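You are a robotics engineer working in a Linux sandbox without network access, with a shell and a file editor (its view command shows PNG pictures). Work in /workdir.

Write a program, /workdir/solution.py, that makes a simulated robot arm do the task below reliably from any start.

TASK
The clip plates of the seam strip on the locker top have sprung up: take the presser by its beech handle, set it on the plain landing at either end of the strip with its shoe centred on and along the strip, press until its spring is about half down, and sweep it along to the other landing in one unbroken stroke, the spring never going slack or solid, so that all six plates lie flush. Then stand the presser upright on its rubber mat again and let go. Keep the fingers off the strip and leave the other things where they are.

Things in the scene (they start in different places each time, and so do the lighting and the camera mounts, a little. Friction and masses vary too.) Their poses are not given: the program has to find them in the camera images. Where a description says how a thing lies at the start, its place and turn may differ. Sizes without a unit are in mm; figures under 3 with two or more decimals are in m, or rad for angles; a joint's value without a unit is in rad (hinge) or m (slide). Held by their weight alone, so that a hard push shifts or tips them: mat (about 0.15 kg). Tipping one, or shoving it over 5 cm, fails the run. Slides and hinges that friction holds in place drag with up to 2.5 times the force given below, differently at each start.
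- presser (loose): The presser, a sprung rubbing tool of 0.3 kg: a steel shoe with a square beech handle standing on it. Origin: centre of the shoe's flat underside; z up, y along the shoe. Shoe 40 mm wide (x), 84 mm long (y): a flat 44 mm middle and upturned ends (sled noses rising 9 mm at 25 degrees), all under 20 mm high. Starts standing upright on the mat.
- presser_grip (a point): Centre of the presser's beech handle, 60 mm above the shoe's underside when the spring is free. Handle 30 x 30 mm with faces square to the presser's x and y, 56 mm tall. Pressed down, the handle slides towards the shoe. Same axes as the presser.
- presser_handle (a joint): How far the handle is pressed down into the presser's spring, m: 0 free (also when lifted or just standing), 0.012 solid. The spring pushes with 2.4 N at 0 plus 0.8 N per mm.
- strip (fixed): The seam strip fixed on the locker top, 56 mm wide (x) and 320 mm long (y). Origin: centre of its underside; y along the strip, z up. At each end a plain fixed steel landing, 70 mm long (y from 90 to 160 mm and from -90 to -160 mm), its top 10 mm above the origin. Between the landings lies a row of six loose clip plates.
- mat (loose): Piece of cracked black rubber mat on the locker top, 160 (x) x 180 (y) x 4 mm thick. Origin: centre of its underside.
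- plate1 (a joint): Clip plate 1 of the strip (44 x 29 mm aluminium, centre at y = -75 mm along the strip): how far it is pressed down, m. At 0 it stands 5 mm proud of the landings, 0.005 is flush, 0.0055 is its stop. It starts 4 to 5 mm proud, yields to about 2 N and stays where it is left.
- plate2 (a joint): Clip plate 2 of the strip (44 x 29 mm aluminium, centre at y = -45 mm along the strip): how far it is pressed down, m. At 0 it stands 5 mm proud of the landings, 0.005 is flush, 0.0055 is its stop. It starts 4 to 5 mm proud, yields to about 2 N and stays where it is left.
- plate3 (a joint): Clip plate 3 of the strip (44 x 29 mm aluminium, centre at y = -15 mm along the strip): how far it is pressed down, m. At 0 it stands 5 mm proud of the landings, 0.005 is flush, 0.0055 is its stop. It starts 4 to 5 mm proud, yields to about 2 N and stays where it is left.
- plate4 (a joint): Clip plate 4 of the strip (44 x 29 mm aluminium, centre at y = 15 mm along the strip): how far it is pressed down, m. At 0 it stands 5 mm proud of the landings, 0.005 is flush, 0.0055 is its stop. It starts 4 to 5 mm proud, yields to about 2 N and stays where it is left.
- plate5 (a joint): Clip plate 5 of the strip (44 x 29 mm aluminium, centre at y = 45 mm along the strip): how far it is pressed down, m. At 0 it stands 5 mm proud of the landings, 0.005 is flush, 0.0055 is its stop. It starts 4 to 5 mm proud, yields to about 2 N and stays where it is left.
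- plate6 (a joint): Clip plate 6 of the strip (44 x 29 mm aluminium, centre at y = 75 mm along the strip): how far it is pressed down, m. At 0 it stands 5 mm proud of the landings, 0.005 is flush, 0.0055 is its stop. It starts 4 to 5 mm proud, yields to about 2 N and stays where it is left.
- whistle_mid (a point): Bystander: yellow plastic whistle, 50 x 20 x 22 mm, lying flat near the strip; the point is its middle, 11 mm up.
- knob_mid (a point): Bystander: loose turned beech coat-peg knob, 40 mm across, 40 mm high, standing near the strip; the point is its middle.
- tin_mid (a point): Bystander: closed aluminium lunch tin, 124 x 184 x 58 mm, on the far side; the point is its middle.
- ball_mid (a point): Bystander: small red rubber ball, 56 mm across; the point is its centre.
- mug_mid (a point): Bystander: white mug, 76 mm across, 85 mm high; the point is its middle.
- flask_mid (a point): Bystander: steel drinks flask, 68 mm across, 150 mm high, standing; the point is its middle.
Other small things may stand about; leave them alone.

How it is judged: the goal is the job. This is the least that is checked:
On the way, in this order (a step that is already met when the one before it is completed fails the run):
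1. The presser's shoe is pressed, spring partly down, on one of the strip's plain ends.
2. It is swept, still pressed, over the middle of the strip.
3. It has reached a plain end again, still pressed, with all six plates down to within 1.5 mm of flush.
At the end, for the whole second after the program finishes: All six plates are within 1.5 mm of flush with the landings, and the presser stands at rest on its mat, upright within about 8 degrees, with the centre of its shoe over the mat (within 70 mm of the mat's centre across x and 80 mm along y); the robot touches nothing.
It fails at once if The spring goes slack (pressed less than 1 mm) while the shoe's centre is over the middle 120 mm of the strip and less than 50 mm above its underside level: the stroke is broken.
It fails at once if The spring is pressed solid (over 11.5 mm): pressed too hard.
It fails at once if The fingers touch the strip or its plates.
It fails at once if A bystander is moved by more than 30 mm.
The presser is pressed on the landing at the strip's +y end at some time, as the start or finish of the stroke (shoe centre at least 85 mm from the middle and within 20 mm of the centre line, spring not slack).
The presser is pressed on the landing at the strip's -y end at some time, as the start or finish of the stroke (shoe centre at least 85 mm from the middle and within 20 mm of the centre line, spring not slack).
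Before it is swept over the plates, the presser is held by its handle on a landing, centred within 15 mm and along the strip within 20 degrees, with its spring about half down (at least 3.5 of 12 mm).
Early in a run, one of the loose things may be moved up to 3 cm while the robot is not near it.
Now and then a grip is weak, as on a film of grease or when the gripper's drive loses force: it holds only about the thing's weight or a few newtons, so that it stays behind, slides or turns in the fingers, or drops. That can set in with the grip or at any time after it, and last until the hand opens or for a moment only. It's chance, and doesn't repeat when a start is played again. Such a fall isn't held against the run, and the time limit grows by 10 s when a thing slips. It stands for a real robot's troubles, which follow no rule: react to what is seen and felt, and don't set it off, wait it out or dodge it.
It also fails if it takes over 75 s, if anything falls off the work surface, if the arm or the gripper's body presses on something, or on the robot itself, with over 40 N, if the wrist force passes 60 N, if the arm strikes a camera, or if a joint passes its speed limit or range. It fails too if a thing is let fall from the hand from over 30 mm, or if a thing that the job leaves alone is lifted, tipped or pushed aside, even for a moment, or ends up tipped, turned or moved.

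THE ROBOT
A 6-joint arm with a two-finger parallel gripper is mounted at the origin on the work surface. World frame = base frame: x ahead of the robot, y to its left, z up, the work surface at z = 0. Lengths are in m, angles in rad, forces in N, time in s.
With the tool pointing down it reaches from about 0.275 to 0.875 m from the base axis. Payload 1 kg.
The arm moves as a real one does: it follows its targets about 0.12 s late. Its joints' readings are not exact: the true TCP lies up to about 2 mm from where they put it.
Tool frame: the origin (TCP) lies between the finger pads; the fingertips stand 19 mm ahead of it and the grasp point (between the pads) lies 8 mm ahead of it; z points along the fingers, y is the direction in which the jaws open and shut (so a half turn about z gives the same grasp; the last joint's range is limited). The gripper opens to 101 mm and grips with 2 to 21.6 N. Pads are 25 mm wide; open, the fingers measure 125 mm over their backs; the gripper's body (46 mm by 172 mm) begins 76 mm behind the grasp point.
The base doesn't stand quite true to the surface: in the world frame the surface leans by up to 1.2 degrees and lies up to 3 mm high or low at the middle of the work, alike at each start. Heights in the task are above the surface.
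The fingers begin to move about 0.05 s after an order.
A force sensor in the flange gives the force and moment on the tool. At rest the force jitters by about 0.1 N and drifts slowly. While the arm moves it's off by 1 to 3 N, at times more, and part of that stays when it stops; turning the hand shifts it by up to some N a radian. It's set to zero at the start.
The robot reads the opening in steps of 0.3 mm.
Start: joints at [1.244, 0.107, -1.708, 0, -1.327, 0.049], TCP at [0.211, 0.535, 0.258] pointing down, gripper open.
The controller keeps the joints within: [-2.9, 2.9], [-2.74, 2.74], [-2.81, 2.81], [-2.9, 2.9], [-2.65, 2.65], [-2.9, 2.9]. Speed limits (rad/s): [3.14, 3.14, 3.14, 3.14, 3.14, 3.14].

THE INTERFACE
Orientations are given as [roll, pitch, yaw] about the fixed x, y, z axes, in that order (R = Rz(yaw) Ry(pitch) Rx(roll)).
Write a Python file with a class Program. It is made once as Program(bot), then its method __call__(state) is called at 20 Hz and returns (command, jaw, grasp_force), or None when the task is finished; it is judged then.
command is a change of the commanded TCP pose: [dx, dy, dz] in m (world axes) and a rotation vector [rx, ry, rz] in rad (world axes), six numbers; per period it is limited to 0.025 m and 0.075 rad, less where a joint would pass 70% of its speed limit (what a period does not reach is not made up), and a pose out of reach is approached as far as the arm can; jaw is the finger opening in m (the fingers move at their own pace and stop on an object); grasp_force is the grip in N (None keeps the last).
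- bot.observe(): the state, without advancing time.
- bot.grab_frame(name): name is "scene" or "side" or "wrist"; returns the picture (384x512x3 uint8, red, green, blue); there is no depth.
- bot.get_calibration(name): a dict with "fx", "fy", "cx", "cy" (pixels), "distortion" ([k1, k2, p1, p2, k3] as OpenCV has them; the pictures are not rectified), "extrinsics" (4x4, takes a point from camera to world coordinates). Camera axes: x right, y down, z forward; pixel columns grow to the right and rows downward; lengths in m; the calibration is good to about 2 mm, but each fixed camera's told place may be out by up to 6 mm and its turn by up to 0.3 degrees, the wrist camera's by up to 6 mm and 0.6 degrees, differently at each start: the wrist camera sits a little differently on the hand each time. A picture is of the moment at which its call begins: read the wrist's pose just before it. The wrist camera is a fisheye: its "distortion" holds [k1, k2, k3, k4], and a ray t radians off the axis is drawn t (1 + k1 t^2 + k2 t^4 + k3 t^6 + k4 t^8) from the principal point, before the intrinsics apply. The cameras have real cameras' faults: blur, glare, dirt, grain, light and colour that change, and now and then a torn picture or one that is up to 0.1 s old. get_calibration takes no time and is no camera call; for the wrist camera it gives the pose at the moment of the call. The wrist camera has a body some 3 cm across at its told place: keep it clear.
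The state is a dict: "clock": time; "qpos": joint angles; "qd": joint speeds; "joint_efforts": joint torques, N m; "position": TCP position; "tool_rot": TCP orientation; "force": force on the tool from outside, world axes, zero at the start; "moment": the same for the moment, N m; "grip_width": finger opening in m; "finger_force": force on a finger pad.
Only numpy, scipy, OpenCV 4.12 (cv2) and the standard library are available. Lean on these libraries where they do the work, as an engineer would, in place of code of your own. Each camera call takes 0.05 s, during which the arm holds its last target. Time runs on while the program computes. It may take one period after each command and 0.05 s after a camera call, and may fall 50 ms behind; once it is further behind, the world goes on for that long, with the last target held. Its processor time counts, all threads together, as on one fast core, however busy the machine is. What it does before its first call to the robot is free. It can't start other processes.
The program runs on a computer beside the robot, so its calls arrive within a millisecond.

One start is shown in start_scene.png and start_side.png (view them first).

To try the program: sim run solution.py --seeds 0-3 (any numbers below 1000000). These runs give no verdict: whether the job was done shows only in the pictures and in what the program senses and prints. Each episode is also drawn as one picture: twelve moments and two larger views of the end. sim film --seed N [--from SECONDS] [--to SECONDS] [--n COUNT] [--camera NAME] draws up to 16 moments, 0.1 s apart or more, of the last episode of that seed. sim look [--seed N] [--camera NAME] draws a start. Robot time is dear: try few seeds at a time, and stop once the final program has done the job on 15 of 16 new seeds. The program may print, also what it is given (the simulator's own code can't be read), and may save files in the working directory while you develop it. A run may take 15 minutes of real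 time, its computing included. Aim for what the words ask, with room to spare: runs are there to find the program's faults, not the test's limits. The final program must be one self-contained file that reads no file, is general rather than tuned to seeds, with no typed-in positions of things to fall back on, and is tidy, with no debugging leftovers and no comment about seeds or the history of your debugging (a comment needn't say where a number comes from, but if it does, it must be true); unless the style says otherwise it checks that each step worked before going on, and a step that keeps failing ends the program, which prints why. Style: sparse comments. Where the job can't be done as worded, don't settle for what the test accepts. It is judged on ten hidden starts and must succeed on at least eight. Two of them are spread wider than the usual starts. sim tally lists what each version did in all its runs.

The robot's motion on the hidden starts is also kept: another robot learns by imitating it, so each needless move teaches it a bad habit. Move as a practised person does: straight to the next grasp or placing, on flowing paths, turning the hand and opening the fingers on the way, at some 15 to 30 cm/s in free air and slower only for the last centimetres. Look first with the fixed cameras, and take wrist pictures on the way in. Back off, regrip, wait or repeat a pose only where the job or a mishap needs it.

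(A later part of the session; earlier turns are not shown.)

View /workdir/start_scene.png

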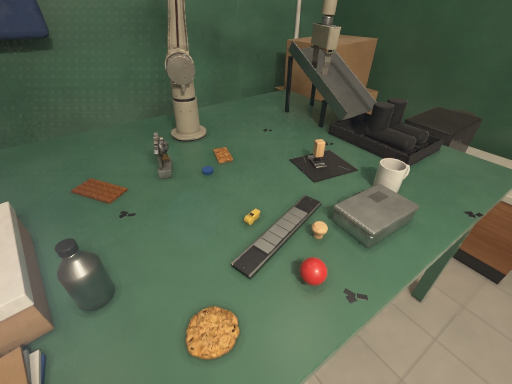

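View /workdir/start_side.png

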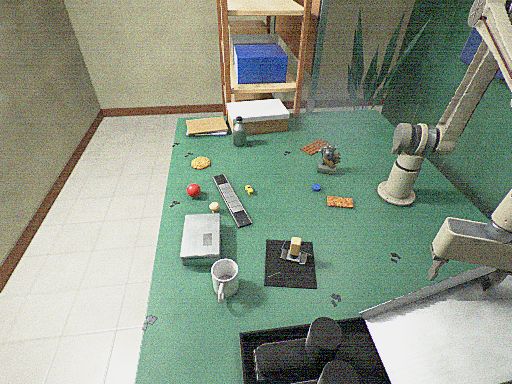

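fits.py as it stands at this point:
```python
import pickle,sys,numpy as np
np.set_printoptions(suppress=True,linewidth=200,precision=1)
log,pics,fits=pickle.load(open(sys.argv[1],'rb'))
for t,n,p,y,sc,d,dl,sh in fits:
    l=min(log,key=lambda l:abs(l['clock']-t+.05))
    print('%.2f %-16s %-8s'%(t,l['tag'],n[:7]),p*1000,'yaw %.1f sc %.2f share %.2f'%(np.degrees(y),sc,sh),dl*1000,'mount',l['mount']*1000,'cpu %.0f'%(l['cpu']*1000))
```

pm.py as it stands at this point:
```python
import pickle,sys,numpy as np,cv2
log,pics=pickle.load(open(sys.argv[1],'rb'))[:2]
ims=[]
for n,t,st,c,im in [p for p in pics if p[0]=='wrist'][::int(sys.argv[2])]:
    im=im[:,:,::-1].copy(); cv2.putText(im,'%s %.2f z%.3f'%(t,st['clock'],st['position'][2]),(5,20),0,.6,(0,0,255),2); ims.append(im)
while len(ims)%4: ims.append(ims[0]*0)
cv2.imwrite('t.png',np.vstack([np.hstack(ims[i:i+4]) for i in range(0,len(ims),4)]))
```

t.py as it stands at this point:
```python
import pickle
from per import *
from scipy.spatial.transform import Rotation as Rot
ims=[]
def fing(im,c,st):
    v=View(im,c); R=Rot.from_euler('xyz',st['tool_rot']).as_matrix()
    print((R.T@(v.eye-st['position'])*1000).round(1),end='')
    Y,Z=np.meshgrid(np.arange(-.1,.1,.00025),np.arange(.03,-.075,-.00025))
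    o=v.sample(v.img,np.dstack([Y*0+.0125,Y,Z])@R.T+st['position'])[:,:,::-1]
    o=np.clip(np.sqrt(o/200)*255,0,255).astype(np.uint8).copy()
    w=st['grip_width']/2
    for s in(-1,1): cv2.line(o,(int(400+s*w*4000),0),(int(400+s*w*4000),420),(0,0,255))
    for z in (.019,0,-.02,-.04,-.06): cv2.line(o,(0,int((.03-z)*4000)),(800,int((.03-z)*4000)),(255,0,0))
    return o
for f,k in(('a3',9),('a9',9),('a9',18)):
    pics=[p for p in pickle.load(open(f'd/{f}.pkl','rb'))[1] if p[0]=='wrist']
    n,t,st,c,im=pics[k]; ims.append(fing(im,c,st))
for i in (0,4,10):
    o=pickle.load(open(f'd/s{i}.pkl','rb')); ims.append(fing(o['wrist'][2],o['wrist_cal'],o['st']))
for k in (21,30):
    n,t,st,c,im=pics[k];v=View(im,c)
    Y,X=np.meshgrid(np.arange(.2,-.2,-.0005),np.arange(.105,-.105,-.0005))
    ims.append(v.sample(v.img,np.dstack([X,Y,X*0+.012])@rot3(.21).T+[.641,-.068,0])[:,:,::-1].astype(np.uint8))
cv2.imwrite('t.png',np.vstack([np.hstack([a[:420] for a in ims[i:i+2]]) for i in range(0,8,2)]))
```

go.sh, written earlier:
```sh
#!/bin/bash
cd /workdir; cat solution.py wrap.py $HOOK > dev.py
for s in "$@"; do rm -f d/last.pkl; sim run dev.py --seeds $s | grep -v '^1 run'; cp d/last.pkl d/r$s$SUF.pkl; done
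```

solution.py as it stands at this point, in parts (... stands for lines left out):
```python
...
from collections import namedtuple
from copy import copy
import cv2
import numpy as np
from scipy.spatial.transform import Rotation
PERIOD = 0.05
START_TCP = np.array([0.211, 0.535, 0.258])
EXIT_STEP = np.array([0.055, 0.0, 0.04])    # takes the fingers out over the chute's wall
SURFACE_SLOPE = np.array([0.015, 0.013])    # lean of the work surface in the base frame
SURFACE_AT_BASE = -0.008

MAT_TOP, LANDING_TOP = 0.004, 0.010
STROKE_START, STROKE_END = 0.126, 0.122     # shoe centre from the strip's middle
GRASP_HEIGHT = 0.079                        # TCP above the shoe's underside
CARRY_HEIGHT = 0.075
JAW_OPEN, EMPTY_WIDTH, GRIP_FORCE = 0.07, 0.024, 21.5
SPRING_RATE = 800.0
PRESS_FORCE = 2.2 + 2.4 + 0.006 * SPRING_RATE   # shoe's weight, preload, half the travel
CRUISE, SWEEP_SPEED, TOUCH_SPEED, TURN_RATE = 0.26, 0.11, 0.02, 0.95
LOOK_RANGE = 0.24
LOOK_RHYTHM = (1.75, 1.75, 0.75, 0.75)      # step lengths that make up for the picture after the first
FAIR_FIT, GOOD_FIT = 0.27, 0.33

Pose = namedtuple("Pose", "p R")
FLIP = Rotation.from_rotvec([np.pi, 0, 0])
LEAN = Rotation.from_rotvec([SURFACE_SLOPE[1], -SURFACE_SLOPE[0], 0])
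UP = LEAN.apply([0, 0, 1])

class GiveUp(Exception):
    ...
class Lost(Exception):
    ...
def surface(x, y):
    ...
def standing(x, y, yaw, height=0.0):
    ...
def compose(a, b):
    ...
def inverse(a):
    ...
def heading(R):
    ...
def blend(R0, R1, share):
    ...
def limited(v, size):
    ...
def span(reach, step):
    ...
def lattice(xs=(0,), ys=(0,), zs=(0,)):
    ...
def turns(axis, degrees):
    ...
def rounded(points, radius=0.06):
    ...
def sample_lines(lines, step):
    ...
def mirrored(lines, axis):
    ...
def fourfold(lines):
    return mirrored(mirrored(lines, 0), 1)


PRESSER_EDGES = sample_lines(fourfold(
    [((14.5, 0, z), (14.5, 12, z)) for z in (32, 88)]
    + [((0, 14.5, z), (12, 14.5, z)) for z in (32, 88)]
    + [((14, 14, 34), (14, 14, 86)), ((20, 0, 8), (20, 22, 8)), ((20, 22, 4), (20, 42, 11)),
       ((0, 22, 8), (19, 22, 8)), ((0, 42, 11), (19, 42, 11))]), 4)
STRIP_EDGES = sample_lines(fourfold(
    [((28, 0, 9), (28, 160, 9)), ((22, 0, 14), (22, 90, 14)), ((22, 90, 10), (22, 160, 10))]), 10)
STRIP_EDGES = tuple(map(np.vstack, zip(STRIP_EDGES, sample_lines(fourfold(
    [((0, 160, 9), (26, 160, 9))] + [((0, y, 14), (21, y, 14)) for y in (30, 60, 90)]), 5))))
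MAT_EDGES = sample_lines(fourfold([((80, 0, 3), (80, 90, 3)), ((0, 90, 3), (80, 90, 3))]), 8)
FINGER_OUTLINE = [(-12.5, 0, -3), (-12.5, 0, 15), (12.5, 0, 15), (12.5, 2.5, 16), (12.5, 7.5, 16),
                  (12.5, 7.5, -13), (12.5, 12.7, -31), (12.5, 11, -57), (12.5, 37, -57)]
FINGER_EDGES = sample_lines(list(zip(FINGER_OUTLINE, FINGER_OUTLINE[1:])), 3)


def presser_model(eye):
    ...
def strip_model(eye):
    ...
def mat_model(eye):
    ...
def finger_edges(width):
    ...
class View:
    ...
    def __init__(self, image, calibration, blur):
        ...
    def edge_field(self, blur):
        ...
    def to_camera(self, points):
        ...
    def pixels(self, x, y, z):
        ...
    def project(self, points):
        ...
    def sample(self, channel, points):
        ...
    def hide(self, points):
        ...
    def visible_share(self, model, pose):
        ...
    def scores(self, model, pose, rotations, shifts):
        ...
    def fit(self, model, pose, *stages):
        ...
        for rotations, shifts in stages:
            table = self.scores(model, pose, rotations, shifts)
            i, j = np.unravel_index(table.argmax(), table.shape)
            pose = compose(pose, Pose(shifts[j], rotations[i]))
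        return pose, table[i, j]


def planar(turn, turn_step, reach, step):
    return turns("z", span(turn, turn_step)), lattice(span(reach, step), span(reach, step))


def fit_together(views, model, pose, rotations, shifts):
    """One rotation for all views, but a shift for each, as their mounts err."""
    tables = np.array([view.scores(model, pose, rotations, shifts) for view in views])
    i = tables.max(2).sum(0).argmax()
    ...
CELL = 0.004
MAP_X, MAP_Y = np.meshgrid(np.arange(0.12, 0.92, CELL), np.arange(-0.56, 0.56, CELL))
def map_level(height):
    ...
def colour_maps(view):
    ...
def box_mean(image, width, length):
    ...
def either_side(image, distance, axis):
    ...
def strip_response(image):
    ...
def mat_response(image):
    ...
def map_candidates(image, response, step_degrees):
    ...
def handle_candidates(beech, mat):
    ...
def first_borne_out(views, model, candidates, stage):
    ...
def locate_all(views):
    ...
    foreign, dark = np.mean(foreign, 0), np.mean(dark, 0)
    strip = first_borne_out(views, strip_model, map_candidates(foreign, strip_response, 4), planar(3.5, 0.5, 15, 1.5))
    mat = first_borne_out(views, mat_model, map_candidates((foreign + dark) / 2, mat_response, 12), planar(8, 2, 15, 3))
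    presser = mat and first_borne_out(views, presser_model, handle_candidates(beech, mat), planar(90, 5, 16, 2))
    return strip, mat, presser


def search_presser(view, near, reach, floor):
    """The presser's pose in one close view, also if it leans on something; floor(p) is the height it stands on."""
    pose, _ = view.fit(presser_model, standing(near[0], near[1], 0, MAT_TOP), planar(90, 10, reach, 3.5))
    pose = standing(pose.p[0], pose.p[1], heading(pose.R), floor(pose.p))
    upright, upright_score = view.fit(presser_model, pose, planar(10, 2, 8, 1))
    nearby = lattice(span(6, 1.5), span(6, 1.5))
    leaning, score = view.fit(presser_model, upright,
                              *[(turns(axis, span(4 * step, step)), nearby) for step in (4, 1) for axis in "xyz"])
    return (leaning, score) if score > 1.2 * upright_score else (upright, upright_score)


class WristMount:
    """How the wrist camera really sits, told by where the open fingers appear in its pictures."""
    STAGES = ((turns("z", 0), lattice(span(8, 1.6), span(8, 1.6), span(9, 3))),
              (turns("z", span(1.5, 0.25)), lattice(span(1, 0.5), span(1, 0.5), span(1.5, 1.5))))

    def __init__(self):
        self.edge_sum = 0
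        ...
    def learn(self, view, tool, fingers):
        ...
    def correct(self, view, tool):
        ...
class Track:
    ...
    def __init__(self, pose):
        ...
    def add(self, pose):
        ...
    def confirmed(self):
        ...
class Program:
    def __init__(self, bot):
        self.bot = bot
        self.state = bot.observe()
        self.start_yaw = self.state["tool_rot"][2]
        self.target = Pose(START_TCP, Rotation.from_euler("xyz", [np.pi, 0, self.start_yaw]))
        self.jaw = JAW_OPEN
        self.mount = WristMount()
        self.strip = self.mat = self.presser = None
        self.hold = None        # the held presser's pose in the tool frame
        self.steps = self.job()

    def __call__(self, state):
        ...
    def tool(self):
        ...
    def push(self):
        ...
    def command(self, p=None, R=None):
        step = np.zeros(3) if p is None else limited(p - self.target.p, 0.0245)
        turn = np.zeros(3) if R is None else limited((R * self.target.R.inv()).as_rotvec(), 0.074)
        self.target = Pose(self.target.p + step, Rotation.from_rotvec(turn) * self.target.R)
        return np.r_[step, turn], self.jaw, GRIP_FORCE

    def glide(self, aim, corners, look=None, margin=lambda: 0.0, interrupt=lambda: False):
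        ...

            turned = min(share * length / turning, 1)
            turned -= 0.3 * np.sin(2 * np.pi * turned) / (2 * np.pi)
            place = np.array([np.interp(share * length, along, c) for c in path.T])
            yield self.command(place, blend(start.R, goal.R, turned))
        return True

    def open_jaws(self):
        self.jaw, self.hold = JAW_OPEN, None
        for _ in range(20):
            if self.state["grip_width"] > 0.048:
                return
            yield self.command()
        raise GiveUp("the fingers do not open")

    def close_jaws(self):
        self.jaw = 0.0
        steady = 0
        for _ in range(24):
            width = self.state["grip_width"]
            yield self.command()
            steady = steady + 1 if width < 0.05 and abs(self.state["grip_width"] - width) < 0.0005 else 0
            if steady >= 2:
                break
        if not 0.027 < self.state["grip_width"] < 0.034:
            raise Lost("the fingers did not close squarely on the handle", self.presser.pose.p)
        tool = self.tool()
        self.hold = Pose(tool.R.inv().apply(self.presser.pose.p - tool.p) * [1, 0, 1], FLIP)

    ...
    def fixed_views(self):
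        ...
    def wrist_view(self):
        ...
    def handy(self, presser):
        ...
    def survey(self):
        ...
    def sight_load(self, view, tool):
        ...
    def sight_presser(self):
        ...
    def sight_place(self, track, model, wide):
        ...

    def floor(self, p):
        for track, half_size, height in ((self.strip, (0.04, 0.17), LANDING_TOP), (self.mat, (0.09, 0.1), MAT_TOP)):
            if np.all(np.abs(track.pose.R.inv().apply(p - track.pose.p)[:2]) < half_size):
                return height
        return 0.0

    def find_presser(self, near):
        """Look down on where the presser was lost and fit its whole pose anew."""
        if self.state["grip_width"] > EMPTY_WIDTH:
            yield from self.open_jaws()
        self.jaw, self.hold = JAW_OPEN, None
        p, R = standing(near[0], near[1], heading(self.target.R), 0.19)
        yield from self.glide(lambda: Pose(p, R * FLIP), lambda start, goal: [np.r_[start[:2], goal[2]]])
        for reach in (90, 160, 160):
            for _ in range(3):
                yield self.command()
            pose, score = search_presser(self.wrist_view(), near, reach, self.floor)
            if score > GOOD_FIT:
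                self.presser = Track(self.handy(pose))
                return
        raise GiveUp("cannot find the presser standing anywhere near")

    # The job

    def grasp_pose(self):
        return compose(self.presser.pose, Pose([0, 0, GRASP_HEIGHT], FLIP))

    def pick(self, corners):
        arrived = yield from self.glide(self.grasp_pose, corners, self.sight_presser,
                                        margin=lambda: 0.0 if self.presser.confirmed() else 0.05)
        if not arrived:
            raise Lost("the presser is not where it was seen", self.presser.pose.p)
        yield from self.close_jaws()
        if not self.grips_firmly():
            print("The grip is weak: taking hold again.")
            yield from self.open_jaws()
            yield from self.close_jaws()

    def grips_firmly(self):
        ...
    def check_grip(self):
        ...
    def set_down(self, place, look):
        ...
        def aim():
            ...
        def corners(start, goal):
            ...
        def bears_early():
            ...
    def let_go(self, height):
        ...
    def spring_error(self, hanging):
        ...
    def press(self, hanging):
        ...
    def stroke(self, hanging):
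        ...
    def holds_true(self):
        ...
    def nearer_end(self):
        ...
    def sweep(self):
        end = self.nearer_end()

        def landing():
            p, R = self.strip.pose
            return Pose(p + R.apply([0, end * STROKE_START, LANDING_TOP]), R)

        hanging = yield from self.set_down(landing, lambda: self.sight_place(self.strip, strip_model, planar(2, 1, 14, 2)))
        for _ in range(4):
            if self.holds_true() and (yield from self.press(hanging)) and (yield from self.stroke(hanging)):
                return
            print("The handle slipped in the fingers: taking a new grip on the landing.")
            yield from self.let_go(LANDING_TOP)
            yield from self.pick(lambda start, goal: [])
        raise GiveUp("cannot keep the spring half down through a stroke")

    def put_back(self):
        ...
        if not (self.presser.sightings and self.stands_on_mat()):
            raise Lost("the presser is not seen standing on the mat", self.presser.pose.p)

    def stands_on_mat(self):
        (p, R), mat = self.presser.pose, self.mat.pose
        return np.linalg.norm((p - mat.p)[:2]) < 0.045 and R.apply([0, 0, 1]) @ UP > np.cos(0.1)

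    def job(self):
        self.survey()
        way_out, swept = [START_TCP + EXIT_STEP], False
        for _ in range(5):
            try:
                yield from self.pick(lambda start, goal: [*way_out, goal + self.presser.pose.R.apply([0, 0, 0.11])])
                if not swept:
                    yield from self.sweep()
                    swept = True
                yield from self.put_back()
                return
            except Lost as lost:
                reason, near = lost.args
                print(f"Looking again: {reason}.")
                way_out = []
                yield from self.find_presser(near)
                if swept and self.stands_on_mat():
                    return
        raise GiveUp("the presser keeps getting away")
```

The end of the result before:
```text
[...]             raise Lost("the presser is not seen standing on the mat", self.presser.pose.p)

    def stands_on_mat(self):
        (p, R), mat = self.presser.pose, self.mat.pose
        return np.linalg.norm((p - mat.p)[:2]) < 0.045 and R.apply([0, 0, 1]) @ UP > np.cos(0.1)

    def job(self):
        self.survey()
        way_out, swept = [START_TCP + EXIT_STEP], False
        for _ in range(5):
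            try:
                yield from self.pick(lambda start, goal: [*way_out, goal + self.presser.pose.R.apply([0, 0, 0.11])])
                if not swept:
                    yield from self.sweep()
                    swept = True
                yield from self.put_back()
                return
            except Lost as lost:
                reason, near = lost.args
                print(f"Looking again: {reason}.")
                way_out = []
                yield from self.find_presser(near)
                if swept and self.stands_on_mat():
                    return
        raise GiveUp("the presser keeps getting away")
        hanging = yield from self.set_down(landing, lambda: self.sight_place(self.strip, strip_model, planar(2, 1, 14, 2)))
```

```bash
cd /workdir; python3 - <<'E'
s=open('solution.py').read()
def rep(a,b):
    global s
    assert s.count(a)==1,a
    s=s.replace(a,b)
rep("if width < 0.05 and","if width < 0.04 and")
rep("LOOK_RHYTHM = (1.75, 1.75, 0.75, 0.75)      # step lengths that make up for the picture after the first","LOOK_RHYTHM = (1.75, 1.75, 0.75, 0.75)      # the two long steps flank the period that a picture takes")
rep('''        hanging = yield from self.set_down(landing, lambda: self.sight_place(self.strip, strip_model, planar(2, 1, 14, 2)))''','''        hanging = yield from self.set_down(
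            landing, lambda: self.sight_place(self.strip, strip_model, planar(2, 1, 14, 2)))''')
rep('''STRIP_EDGES = sample_lines(fourfold(
    [((28, 0, 9), (28, 160, 9)), ((22, 0, 14), (22, 90, 14)), ((22, 90, 10), (22, 160, 10))]), 10)
STRIP_EDGES = tuple(map(np.vstack, zip(STRIP_EDGES, sample_lines(fourfold(
    [((0, 160, 9), (26, 160, 9))] + [((0, y, 14), (21, y, 14)) for y in (30, 60, 90)]), 5))))
''','''STRIP_SIDES = sample_lines(fourfold(
    [((28, 0, 9), (28, 160, 9)), ((22, 0, 14), (22, 90, 14)), ((22, 90, 10), (22, 160, 10))]), 10)
STRIP_JOINTS = sample_lines(fourfold(
    [((0, 160, 9), (26, 160, 9))] + [((0, y, 14), (21, y, 14)) for y in (30, 60, 90)]), 5)
STRIP_EDGES = tuple(map(np.vstack, zip(STRIP_SIDES, STRIP_JOINTS)))
''')
rep('''def planar(turn, turn_step, reach, step):
''','''def planar(turn, turn_step, reach, step):
    """A search stage in the model's own plane, in degrees and mm."""
''')
open('solution.py','w').write(s)
E
mk(){ cat > h_$1.py <<E
_h={}
def HOOK(s,st,r):
    if 'done' in _h: return r
    if 't' not in _h and s.tag().startswith('$2'): _h['t']=st['clock']+$3
    if 't' in _h and st['clock']>=_h['t']:
        if 'p' not in _h: _h['p']=1; print('inject',st['clock'])
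        if r[1]>0.01 or st['clock']>_h['t']+$5: _h['done']=1; return r
        return r[0],$4
    return r
E
}
mk drop1 sweep.set_down 0.8 ".033,2." .2; mk drop2 put_back.set_down 1.5 ".033,2." .2; mk slide sweep.set_down 0.2 "0,2." 99; mk early sweep.stroke 0.2 "0,2." 99;  mk stay sweep.set_down 0.1 ".033,2." .4
HOOK=h_drop1.py SUF=d ./go.sh 20 23; HOOK=h_drop2.py SUF=b ./go.sh 22; HOOK=h_slide.py SUF=w ./go.sh 7; HOOK=h_early.py SUF=e ./go.sh 24; HOOK=h_stay.py SUF=y ./go.sh 10;  HOOK=h_weak0.py SUF=w ./go.sh 25
```

```text
seed 20: ran (25.62 s, 1.38 s of it while the program computed)
  peaks (forces smoothed over 0.04 s; joint_speed as a share of its limit): {'wrist_N': 4.86, 'joint_speed': 0.46}
  printed:
    inject 4.975
    Looking again: the presser slid out of the fingers.
    Looking again: the fingers did not close squarely on the handle.
    Looking again: the fingers did not close squarely on the handle.
    Looking again: the presser is not where it was seen.
    Looking again: the fingers did not close squarely on the handle.
    Stopped: the presser keeps getting away
seed 20 drawn, picture: /workdir/pics/film_39_20.png
seed 23: ran (17.96 s, 0.51 s of it while the program computed)
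  peaks (forces smoothed over 0.04 s; joint_speed as a share of its limit): {'wrist_N': 9.42, 'joint_speed': 0.29}
  printed:
    inject 4.475
    Looking again: the presser slid out of the fingers.
seed 23 drawn, picture: /workdir/pics/film_40_23.png
seed 22: ran (18.83 s, 0.48 s of it while the program computed)
  peaks (forces smoothed over 0.04 s; joint_speed as a share of its limit): {'wrist_N': 11.93, 'joint_speed': 0.53}
  printed:
    inject 10.8667
    Looking again: the presser slid out of the fingers.
seed 22 drawn, picture: /workdir/pics/film_41_22.png
seed 7: ran (16.34 s, 0.24 s of it while the program computed)
  peaks (forces smoothed over 0.04 s; joint_speed as a share of its limit): {'wrist_N': 9.02, 'joint_speed': 0.56}
  printed:
    inject 4.0917
    The handle slipped in the fingers: taking a new grip on the landing.
seed 7 drawn, picture: /workdir/pics/film_42_7.png
seed 24: ran (18.61 s, 0.26 s of it while the program computed)
  peaks (forces smoothed over 0.04 s; joint_speed as a share of its limit): {'wrist_N': 8.51, 'joint_speed': 0.34}
  printed:
    inject 7.3083
    The handle slipped in the fingers: taking a new grip on the landing.
seed 24 drawn, picture: /workdir/pics/film_43_24.png
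seed 10: ran (18.62 s, 0.68 s of it while the program computed)
  peaks (forces smoothed over 0.04 s; joint_speed as a share of its limit): {'wrist_N': 12.91, 'joint_speed': 0.42}
  printed:
    inject 3.5333
    Looking again: the presser slid out of the fingers.
seed 10 drawn, picture: /workdir/pics/film_44_10.png
seed 25: ran (15.98 s, 0.33 s of it while the program computed)
  peaks (forces smoothed over 0.04 s; joint_speed as a share of its limit): {'wrist_N': 9.73, 'joint_speed': 0.36}
  printed:
    inject 3.3333
    The grip is weak: taking hold again.
seed 25 drawn, picture: /workdir/pics/film_45_25.png
```

```bash
cd /workdir; python3 fits.py d/r20d.pkl | sed -n 5,40p; python3 pm.py d/r20d.pkl 3
```

View /workdir/t.png

```text
3.48 pick             presser  [622.9 128.2   7. ] yaw 4.0 sc 0.63 share 1.00 [-0.7  0.8 -0. ] mount [0. 0. 0.] cpu 65
4.92 sweep.set_down   strip_m  [ 468.5 -222.1   -3.9] yaw 0.2 sc 0.19 share 0.54 [-3.3  1.2 -0. ] mount [0. 0. 0.] cpu 53
5.17 sweep.set_down   strip_m  [ 469.2 -221.4   -3.8] yaw 1.0 sc 0.25 share 0.64 [0.7 0.8 0. ] mount [0. 0. 0.] cpu 53
5.42 find_presser     strip_m  [ 469.2 -221.4   -3.8] yaw 1.2 sc 0.31 share 0.72 [0. 0. 0.] mount [0. 0. 0.] cpu 54
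6.58 pick             presser  [ 471.7 -103.1    1.7] yaw -0.0 sc 0.18 share 0.74 [-42.  -66.5  -0. ] mount [0. 0. 0.] cpu 72
6.58 pick             presser  [ 471.7 -102.1    7.7] yaw 2.0 sc 0.18 share 0.73 [-0.  1. -0.] mount [0. 0. 0.] cpu 72
6.58 pick             presser  [476.  -95.9   7.4] yaw 2.0 sc 0.36 share 0.95 [ 4.5  6.  -0.5] mount [0. 0. 0.] cpu 72
6.67 pick             presser  [476.  -95.9   7.4] yaw 2.0 sc 0.36 share 0.95 [0. 0. 0.] mount [0. 0. 0.] cpu 72
6.92 pick             presser  [480.1 -74.    5.4] yaw 93.3 sc 0.27 share 1.00 [ 5.3 21.8  0. ] mount [0. 0. 0.] cpu 80
7.17 pick             presser  [ 455.6 -109.2   14. ] yaw 89.5 sc 0.07 share 1.00 [-33.8  27.7   0. ] mount [0. 0. 0.] cpu 72
7.42 pick             presser  [489.8 -68.3   2.3] yaw 93.3 sc 0.25 share 1.00 [  5.2 -10.5  -0. ] mount [0. 0. 0.] cpu 75
7.67 pick             presser  [488.9 -64.5   2.4] yaw 94.3 sc 0.23 share 1.00 [ 9.  -9.7 -0. ] mount [0. 0. 0.] cpu 59
7.92 pick             presser  [482.9 -72.4   4.5] yaw 92.4 sc 0.27 share 1.00 [ 1.5 -3.   0. ] mount [0. 0. 0.] cpu 78
8.18 pick             presser  [481.5 -73.2   5. ] yaw 180.0 sc 0.36 share 1.00 [ 0.8 -1.5 -0. ] mount [0. 0. 0.] cpu 63
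8.43 pick             presser  [479.2 -75.1   5.7] yaw -174.3 sc 0.30 share 1.00 [-1.8  2.4 -0. ] mount [0. 0. 0.] cpu 66
8.68 pick             presser  [481.3 -78.5   5.2] yaw 1.5 sc 0.35 share 1.00 [-0.8 -5.2 -0. ] mount [0. 0. 0.] cpu 63
8.93 pick             presser  [484.  -93.1   4.9] yaw 0.5 sc 0.25 share 1.00 [  2.3 -18.    0. ] mount [0. 0. 0.] cpu 83
11.32 pick             presser  [484.8 -64.6   2.4] yaw -90.0 sc 0.20 share 1.00 [ 3.5 10.5  0. ] mount [0. 0. 0.] cpu 64
11.32 pick             presser  [488.8 -63.6   8.5] yaw -86.0 sc 0.23 share 1.00 [-1.  4.  0.] mount [0. 0. 0.] cpu 64
11.32 pick             presser  [480.5 -73.1   8.8] yaw -88.4 sc 0.35 share 1.00 [ 8.9 -9.   0.5] mount [0. 0. 0.] cpu 64
11.43 pick             presser  [480.5 -72.4   8.7] yaw 91.6 sc 0.35 share 1.00 [ 0.7 -0.   0. ] mount [0. 0. 0.] cpu 64
11.68 pick             presser  [477.5 -73.2   9.2] yaw 91.6 sc 0.28 share 1.00 [-0.7  3.  -0. ] mount [0. 0. 0.] cpu 67
11.93 pick             presser  [482.1 -77.6   8.8] yaw 91.6 sc 0.33 share 1.00 [-4.5 -4.5  0. ] mount [0.  0.5 0. ] cpu 84
12.18 pick             presser  [481.2 -72.4   8.7] yaw -177.9 sc 0.35 share 1.00 [ 0.8 -0.7 -0. ] mount [-0.   0.5  0. ] cpu 70
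12.43 pick             presser  [479.  -70.9   9. ] yaw 95.1 sc 0.29 share 1.00 [ 2.4  2.2 -0. ] mount [0.  0.5 0. ] cpu 70
12.68 pick             presser  [479.  -70.1   9. ] yaw 96.1 sc 0.29 share 1.00 [ 2.4  2.2 -0. ] mount [ 0.   0.5 -0. ] cpu 61
12.93 pick             presser  [481.1 -68.5   8.5] yaw 101.5 sc 0.26 share 1.00 [ 2.2 -2.4  0. ] mount [0.  0.5 0. ] cpu 75
13.18 pick             presser  [472.9 -76.9  10.3] yaw 90.6 sc 0.26 share 0.99 [-5.6  6.7  0. ] mount [0.  0.5 0. ] cpu 71
15.53 pick             presser  [ 479.  -102.4    1.9] yaw 10.0 sc 0.30 share 1.00 [ -0.  -31.5   0. ] mount [0.  0.5 0. ] cpu 46
15.53 pick             presser  [ 476.  -102.9    7.8] yaw 4.0 sc 0.34 share 1.00 [-3.  0.  0.] mount [0.  0.5 0. ] cpu 46
15.53 pick             presser  [475.8 -99.9   7.8] yaw 3.0 sc 0.37 share 1.00 [ 0.  3. -0.] mount [0.  0.5 0. ] cpu 46
15.63 pick             presser  [ 476.  -102.1    7.8] yaw 3.0 sc 0.36 share 1.00 [-0.   0.8 -0. ] mount [0.  0.5 0. ] cpu 46
15.88 pick             presser  [475.6 -80.4   8.1] yaw 1.0 sc 0.40 share 1.00 [ 0.8 21.8 -0. ] mount [-0.   0.5  0. ] cpu 81
16.13 pick             presser  [482.3 -80.3   8.2] yaw 2.0 sc 0.31 share 1.00 [ 6.8 -0.  -0. ] mount [0.  0.5 0. ] cpu 66
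16.38 pick             presser  [482.  -80.2   8.2] yaw 2.0 sc 0.24 share 1.00 [ 6.  0. -0.] mount [-0.   0.5  0. ] cpu 55
16.63 pick             presser  [484.5 -64.3   8.4] yaw -4.5 sc 0.20 share 1.00 [ 9.1 15.7  0. ] mount [0.  0.5 0. ] cpu 72
```

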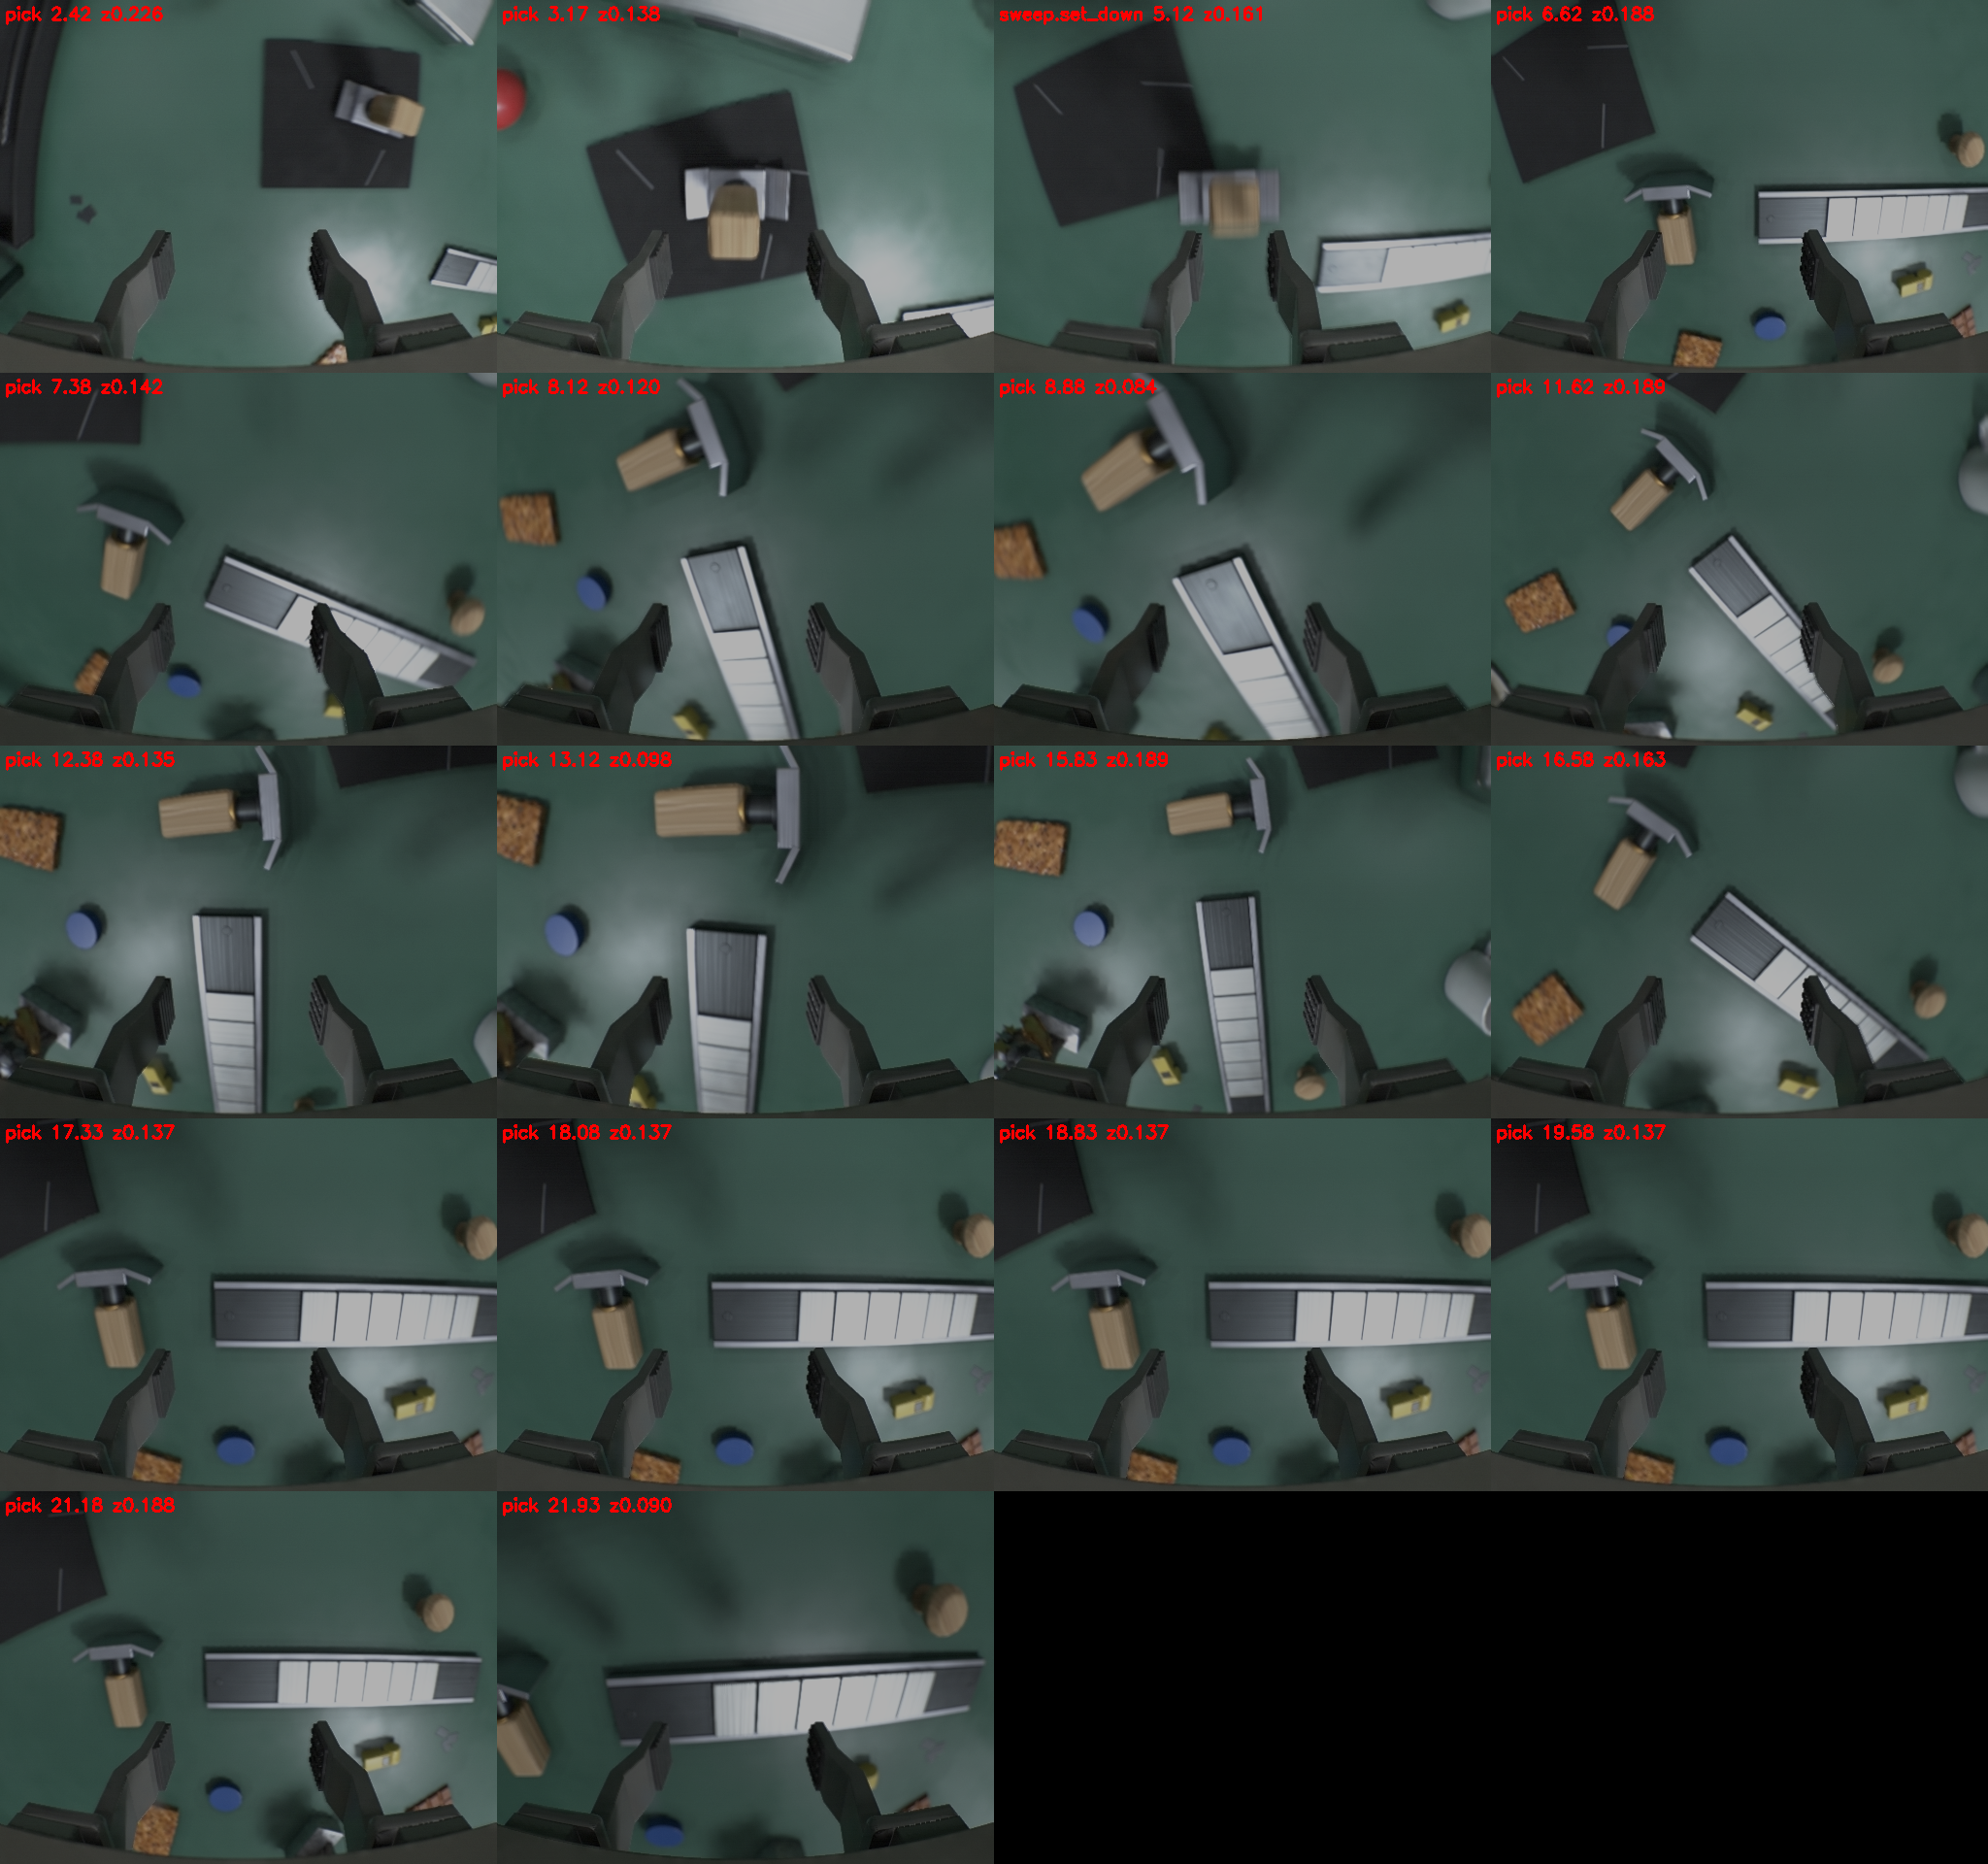

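```bash
cd /workdir; python3 - <<'E'
s=open('solution.py').read()
def rep(a,b):
    global s
    assert s.count(a)==1,a
    s=s.replace(a,b)
a=s.index("def search_presser"); b=s.index("class WristMount")
s=s[:a]+'''# Close search for a presser that got away. A fallen one lies with its handle towards +x.

UPRIGHT = Pose(np.zeros(3), Rotation.identity())
ON_SIDE = Pose(np.array([0, 0, 0.02]), Rotation.from_euler("y", 93, degrees=True))
ON_NOSE = Pose(np.array([0, 0, 0.0436]), Rotation.from_euler("zy", [90, 110], degrees=True))


def shows_beech(view, presser):
    axis = presser.R.apply(lattice(span(8, 8), span(8, 8), range(40, 81, 10))) + presser.p
    r, g, b = np.log(view.sample(view.image, axis[None])[0] + 4).T
    return np.mean((r > g) & (r > b + 0.12)) > 0.3


def search_resting(view, rest, near, reach, floor):
    """Score and place of the presser resting in the given way; floor(p) is the height of what is under p."""
    def model(eye):
        points, directions = presser_model(rest.R.inv().apply(eye - rest.p))
        return rest.R.apply(points) + rest.p, rest.R.apply(directions)

    turn = 90 if rest is UPRIGHT else 180
    place, _ = view.fit(model, standing(near[0], near[1], 0, MAT_TOP), planar(turn, 10, reach, 3.5))
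    place = standing(place.p[0], place.p[1], heading(place.R), floor(place.p))
    place, score = view.fit(model, place, planar(10, 2, 8, 1))
    if rest is UPRIGHT:
        nearby = lattice(span(6, 1.5), span(6, 1.5))
        leaning, leaning_score = view.fit(
            model, place, *[(turns(axis, span(4 * step, step)), nearby) for step in (4, 1) for axis in "xyz"])
        if leaning_score > 1.2 * score:
            place, score = leaning, leaning_score
    return score * shows_beech(view, compose(place, rest)), place


def search_presser(view, near, reach, floor):
    found = []
    for rest in (UPRIGHT, ON_SIDE, ON_NOSE):
        found.append((*search_resting(view, rest, near, reach, floor), rest))
        if found[-1][0] > CLEAR_FIT:
            break
    return max(found, key=lambda result: result[0])


'''+s[b:]
rep("FAIR_FIT, GOOD_FIT = 0.27, 0.33","FAIR_FIT, GOOD_FIT, CLEAR_FIT = 0.27, 0.33, 0.42")
rep("JAW_OPEN, EMPTY_WIDTH, GRIP_FORCE = 0.07, 0.024, 21.5","JAW_OPEN, JAW_NARROW, EMPTY_WIDTH = 0.07, 0.052, 0.024\nGRIP_FORCE, PIVOT_FORCE = 21.5, 2.2")
rep("        self.jaw = JAW_OPEN\n","        self.jaw, self.squeeze = JAW_OPEN, GRIP_FORCE\n")
rep("return np.r_[step, turn], self.jaw, GRIP_FORCE","return np.r_[step, turn], self.jaw, self.squeeze")
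rep('''    def open_jaws(self):
        self.jaw, self.hold = JAW_OPEN, None
''','''    def open_jaws(self, jaw=JAW_OPEN):
        self.jaw, self.squeeze, self.hold = jaw, GRIP_FORCE, None
''')
rep('''    def close_jaws(self):
        self.jaw = 0.0
''','''    def close_jaws(self, squeeze=GRIP_FORCE):
        self.jaw, self.squeeze = 0.0, squeeze
''')
rep('''        if not 0.027 < self.state["grip_width"] < 0.034:
            raise Lost("the fingers did not close squarely on the handle", self.presser.pose.p)
        tool = self.tool()
        self.hold = Pose(tool.R.inv().apply(self.presser.pose.p - tool.p) * [1, 0, 1], FLIP)
''','''        if not 0.027 < self.state["grip_width"] < 0.036:
            raise Lost("the fingers did not close squarely on the handle", self.tool().p)
''')
rep('''            yield from self.open_jaws()
            yield from self.close_jaws()
''','''            yield from self.open_jaws()
            yield from self.close_jaws()
        tool = self.tool()
        self.hold = Pose(tool.R.inv().apply(self.presser.pose.p - tool.p) * [1, 0, 1], FLIP)
''')
a=s.index("    def find_presser"); b=s.index("    # The job")
s=s[:a]+'''    def find_presser(self, near):
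        """Look down on where the presser was lost; returns its place and the way it rests."""
        if self.state["grip_width"] > EMPTY_WIDTH:
            yield from self.open_jaws(JAW_NARROW)
        self.jaw, self.hold = JAW_OPEN, None
        above = compose(standing(near[0], near[1], heading(self.target.R)), Pose([-0.04, 0, 0.19], FLIP))
        yield from self.glide(lambda: above, lambda start, goal: [np.r_[start[:2], goal[2]]])
        for reach in (90, 160):
            for _ in range(3):
                yield self.command()
            score, place, rest = search_presser(self.wrist_view(), near, reach, self.floor)
            if score > GOOD_FIT:
                return place, rest
        raise GiveUp("cannot find the presser anywhere near")

'''+s[b:]
rep('''    def job(self):''','''    def stand_up(self, place, rest):
        """Lift a fallen presser's handle in a light grip, so that it pivots onto its shoe; returns where it stands."""
        print("The presser has fallen over: standing it up.")
        handle = compose(place, Pose(rest.p + rest.R.apply([0, 0, 0.072]), UPRIGHT.R))
        fingers = handle.R.apply(lattice([-15, 15], [-40, 40])) + handle.p
        if any(self.floor(p) == LANDING_TOP for p in fingers):
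            raise GiveUp("the presser lies too close to the strip to take it without touching that")
        grasp = compose(self.handy(handle), Pose([0, 0, 0.009], FLIP))
        self.jaw, free = JAW_NARROW, self.push()
        if not (yield from self.glide(lambda: grasp, lambda start, goal: [goal + 0.1 * UP],
                                      interrupt=lambda: self.push() > free + 7)):
            raise GiveUp("something is in the way of the fallen presser")
        yield from self.close_jaws(PIVOT_FORCE)
        lean = Rotation.from_rotvec(place.R.apply([0, -0.45, 0]))
        corner, end = place.R.apply([[0.06, 0, 0.08], [-0.03, 0, 0.078]]) + place.p
        yield from self.glide(lambda: Pose(end, lean * grasp.R), lambda start, goal: [corner])
        for _ in range(4):
            yield self.command()
        return end

    def recover(self, near):
        for _ in range(3):
            place, rest = yield from self.find_presser(near)
            if rest is UPRIGHT:
                self.presser = Track(self.handy(place))
                return
            try:
                near = yield from self.stand_up(place, rest)
            except Lost as lost:
                near = lost.args[1]
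        raise GiveUp("cannot stand the presser up")

    def job(self):''')
rep("                yield from self.find_presser(near)\n                if swept","                yield from self.recover(near)\n                if swept")
open('solution.py','w').write(s)
E
cat > t.py <<'E'
import pickle,time
from solution import *
log,pics,fits=pickle.load(open('d/r20d.pkl','rb'))
for n,t,st,c,im in [p for p in pics if p[1]=='find_presser']:
    v=View(im,c,1.6); tool=Pose(st['position'],Rotation.from_euler('xyz',st['tool_rot']))
    for g in np.split(finger_edges(.07)[0],2): v.hide(tool.R.apply(g)+tool.p)
    t0=time.process_time()
    print([(round(float(s),2),(p.p*1000).round(),round(np.degrees(heading(p.R)))) for s,p in (search_resting(v,r,[.51,-.03],90,lambda p:0) for r in (UPRIGHT,ON_SIDE,ON_NOSE))],time.process_time()-t0)
E
python3 t.py; HOOK=h_drop1.py SUF=d ./go.sh 20
```

```text
[(0.0, array([472., -93.,  -3.]), 0), (0.0, array([472., -47.,  -2.]), -88), (0.0, array([482., -57.,  -2.]), -84)] 2.53718004
[(0.38, array([455.,  29.,  -0.]), 95), (0.0, array([ 487., -105.,   -2.]), 2), (0.0, array([478., -58.,  -2.]), -86)] 2.510272082
[(0.0, array([482., -91.,  -4.]), 3), (0.51, array([508.,  28.,  -0.]), -174), (0.36, array([512.,  28.,   0.]), -174)] 2.5800414760000008
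[(0.0, array([ 480., -111.,   -3.]), -86), (0.35, array([506.,  29.,  -0.]), -176), (0.24, array([515.,  23.,   0.]), 180)] 2.4449583479999983
[(0.0, array([ 478., -109.,   -2.]), 89), (0.36, array([505.,  31.,  -0.]), -176), (0.0, array([481., -54.,  -1.]), -90)] 2.4158576819999986
seed 20: ran (37.94 s, 3.89 s of it while the program computed)
  peaks (forces smoothed over 0.04 s; joint_speed as a share of its limit): {'wrist_N': 13.67, 'joint_speed': 0.59}
  printed:
    inject 4.9917
    Looking again: the presser slid out of the fingers.
    Looking again: the fingers did not close squarely on the handle.
    The presser has fallen over: standing it up.
    The presser has fallen over: standing it up.
seed 20 drawn, picture: /workdir/pics/film_46_20.png
```

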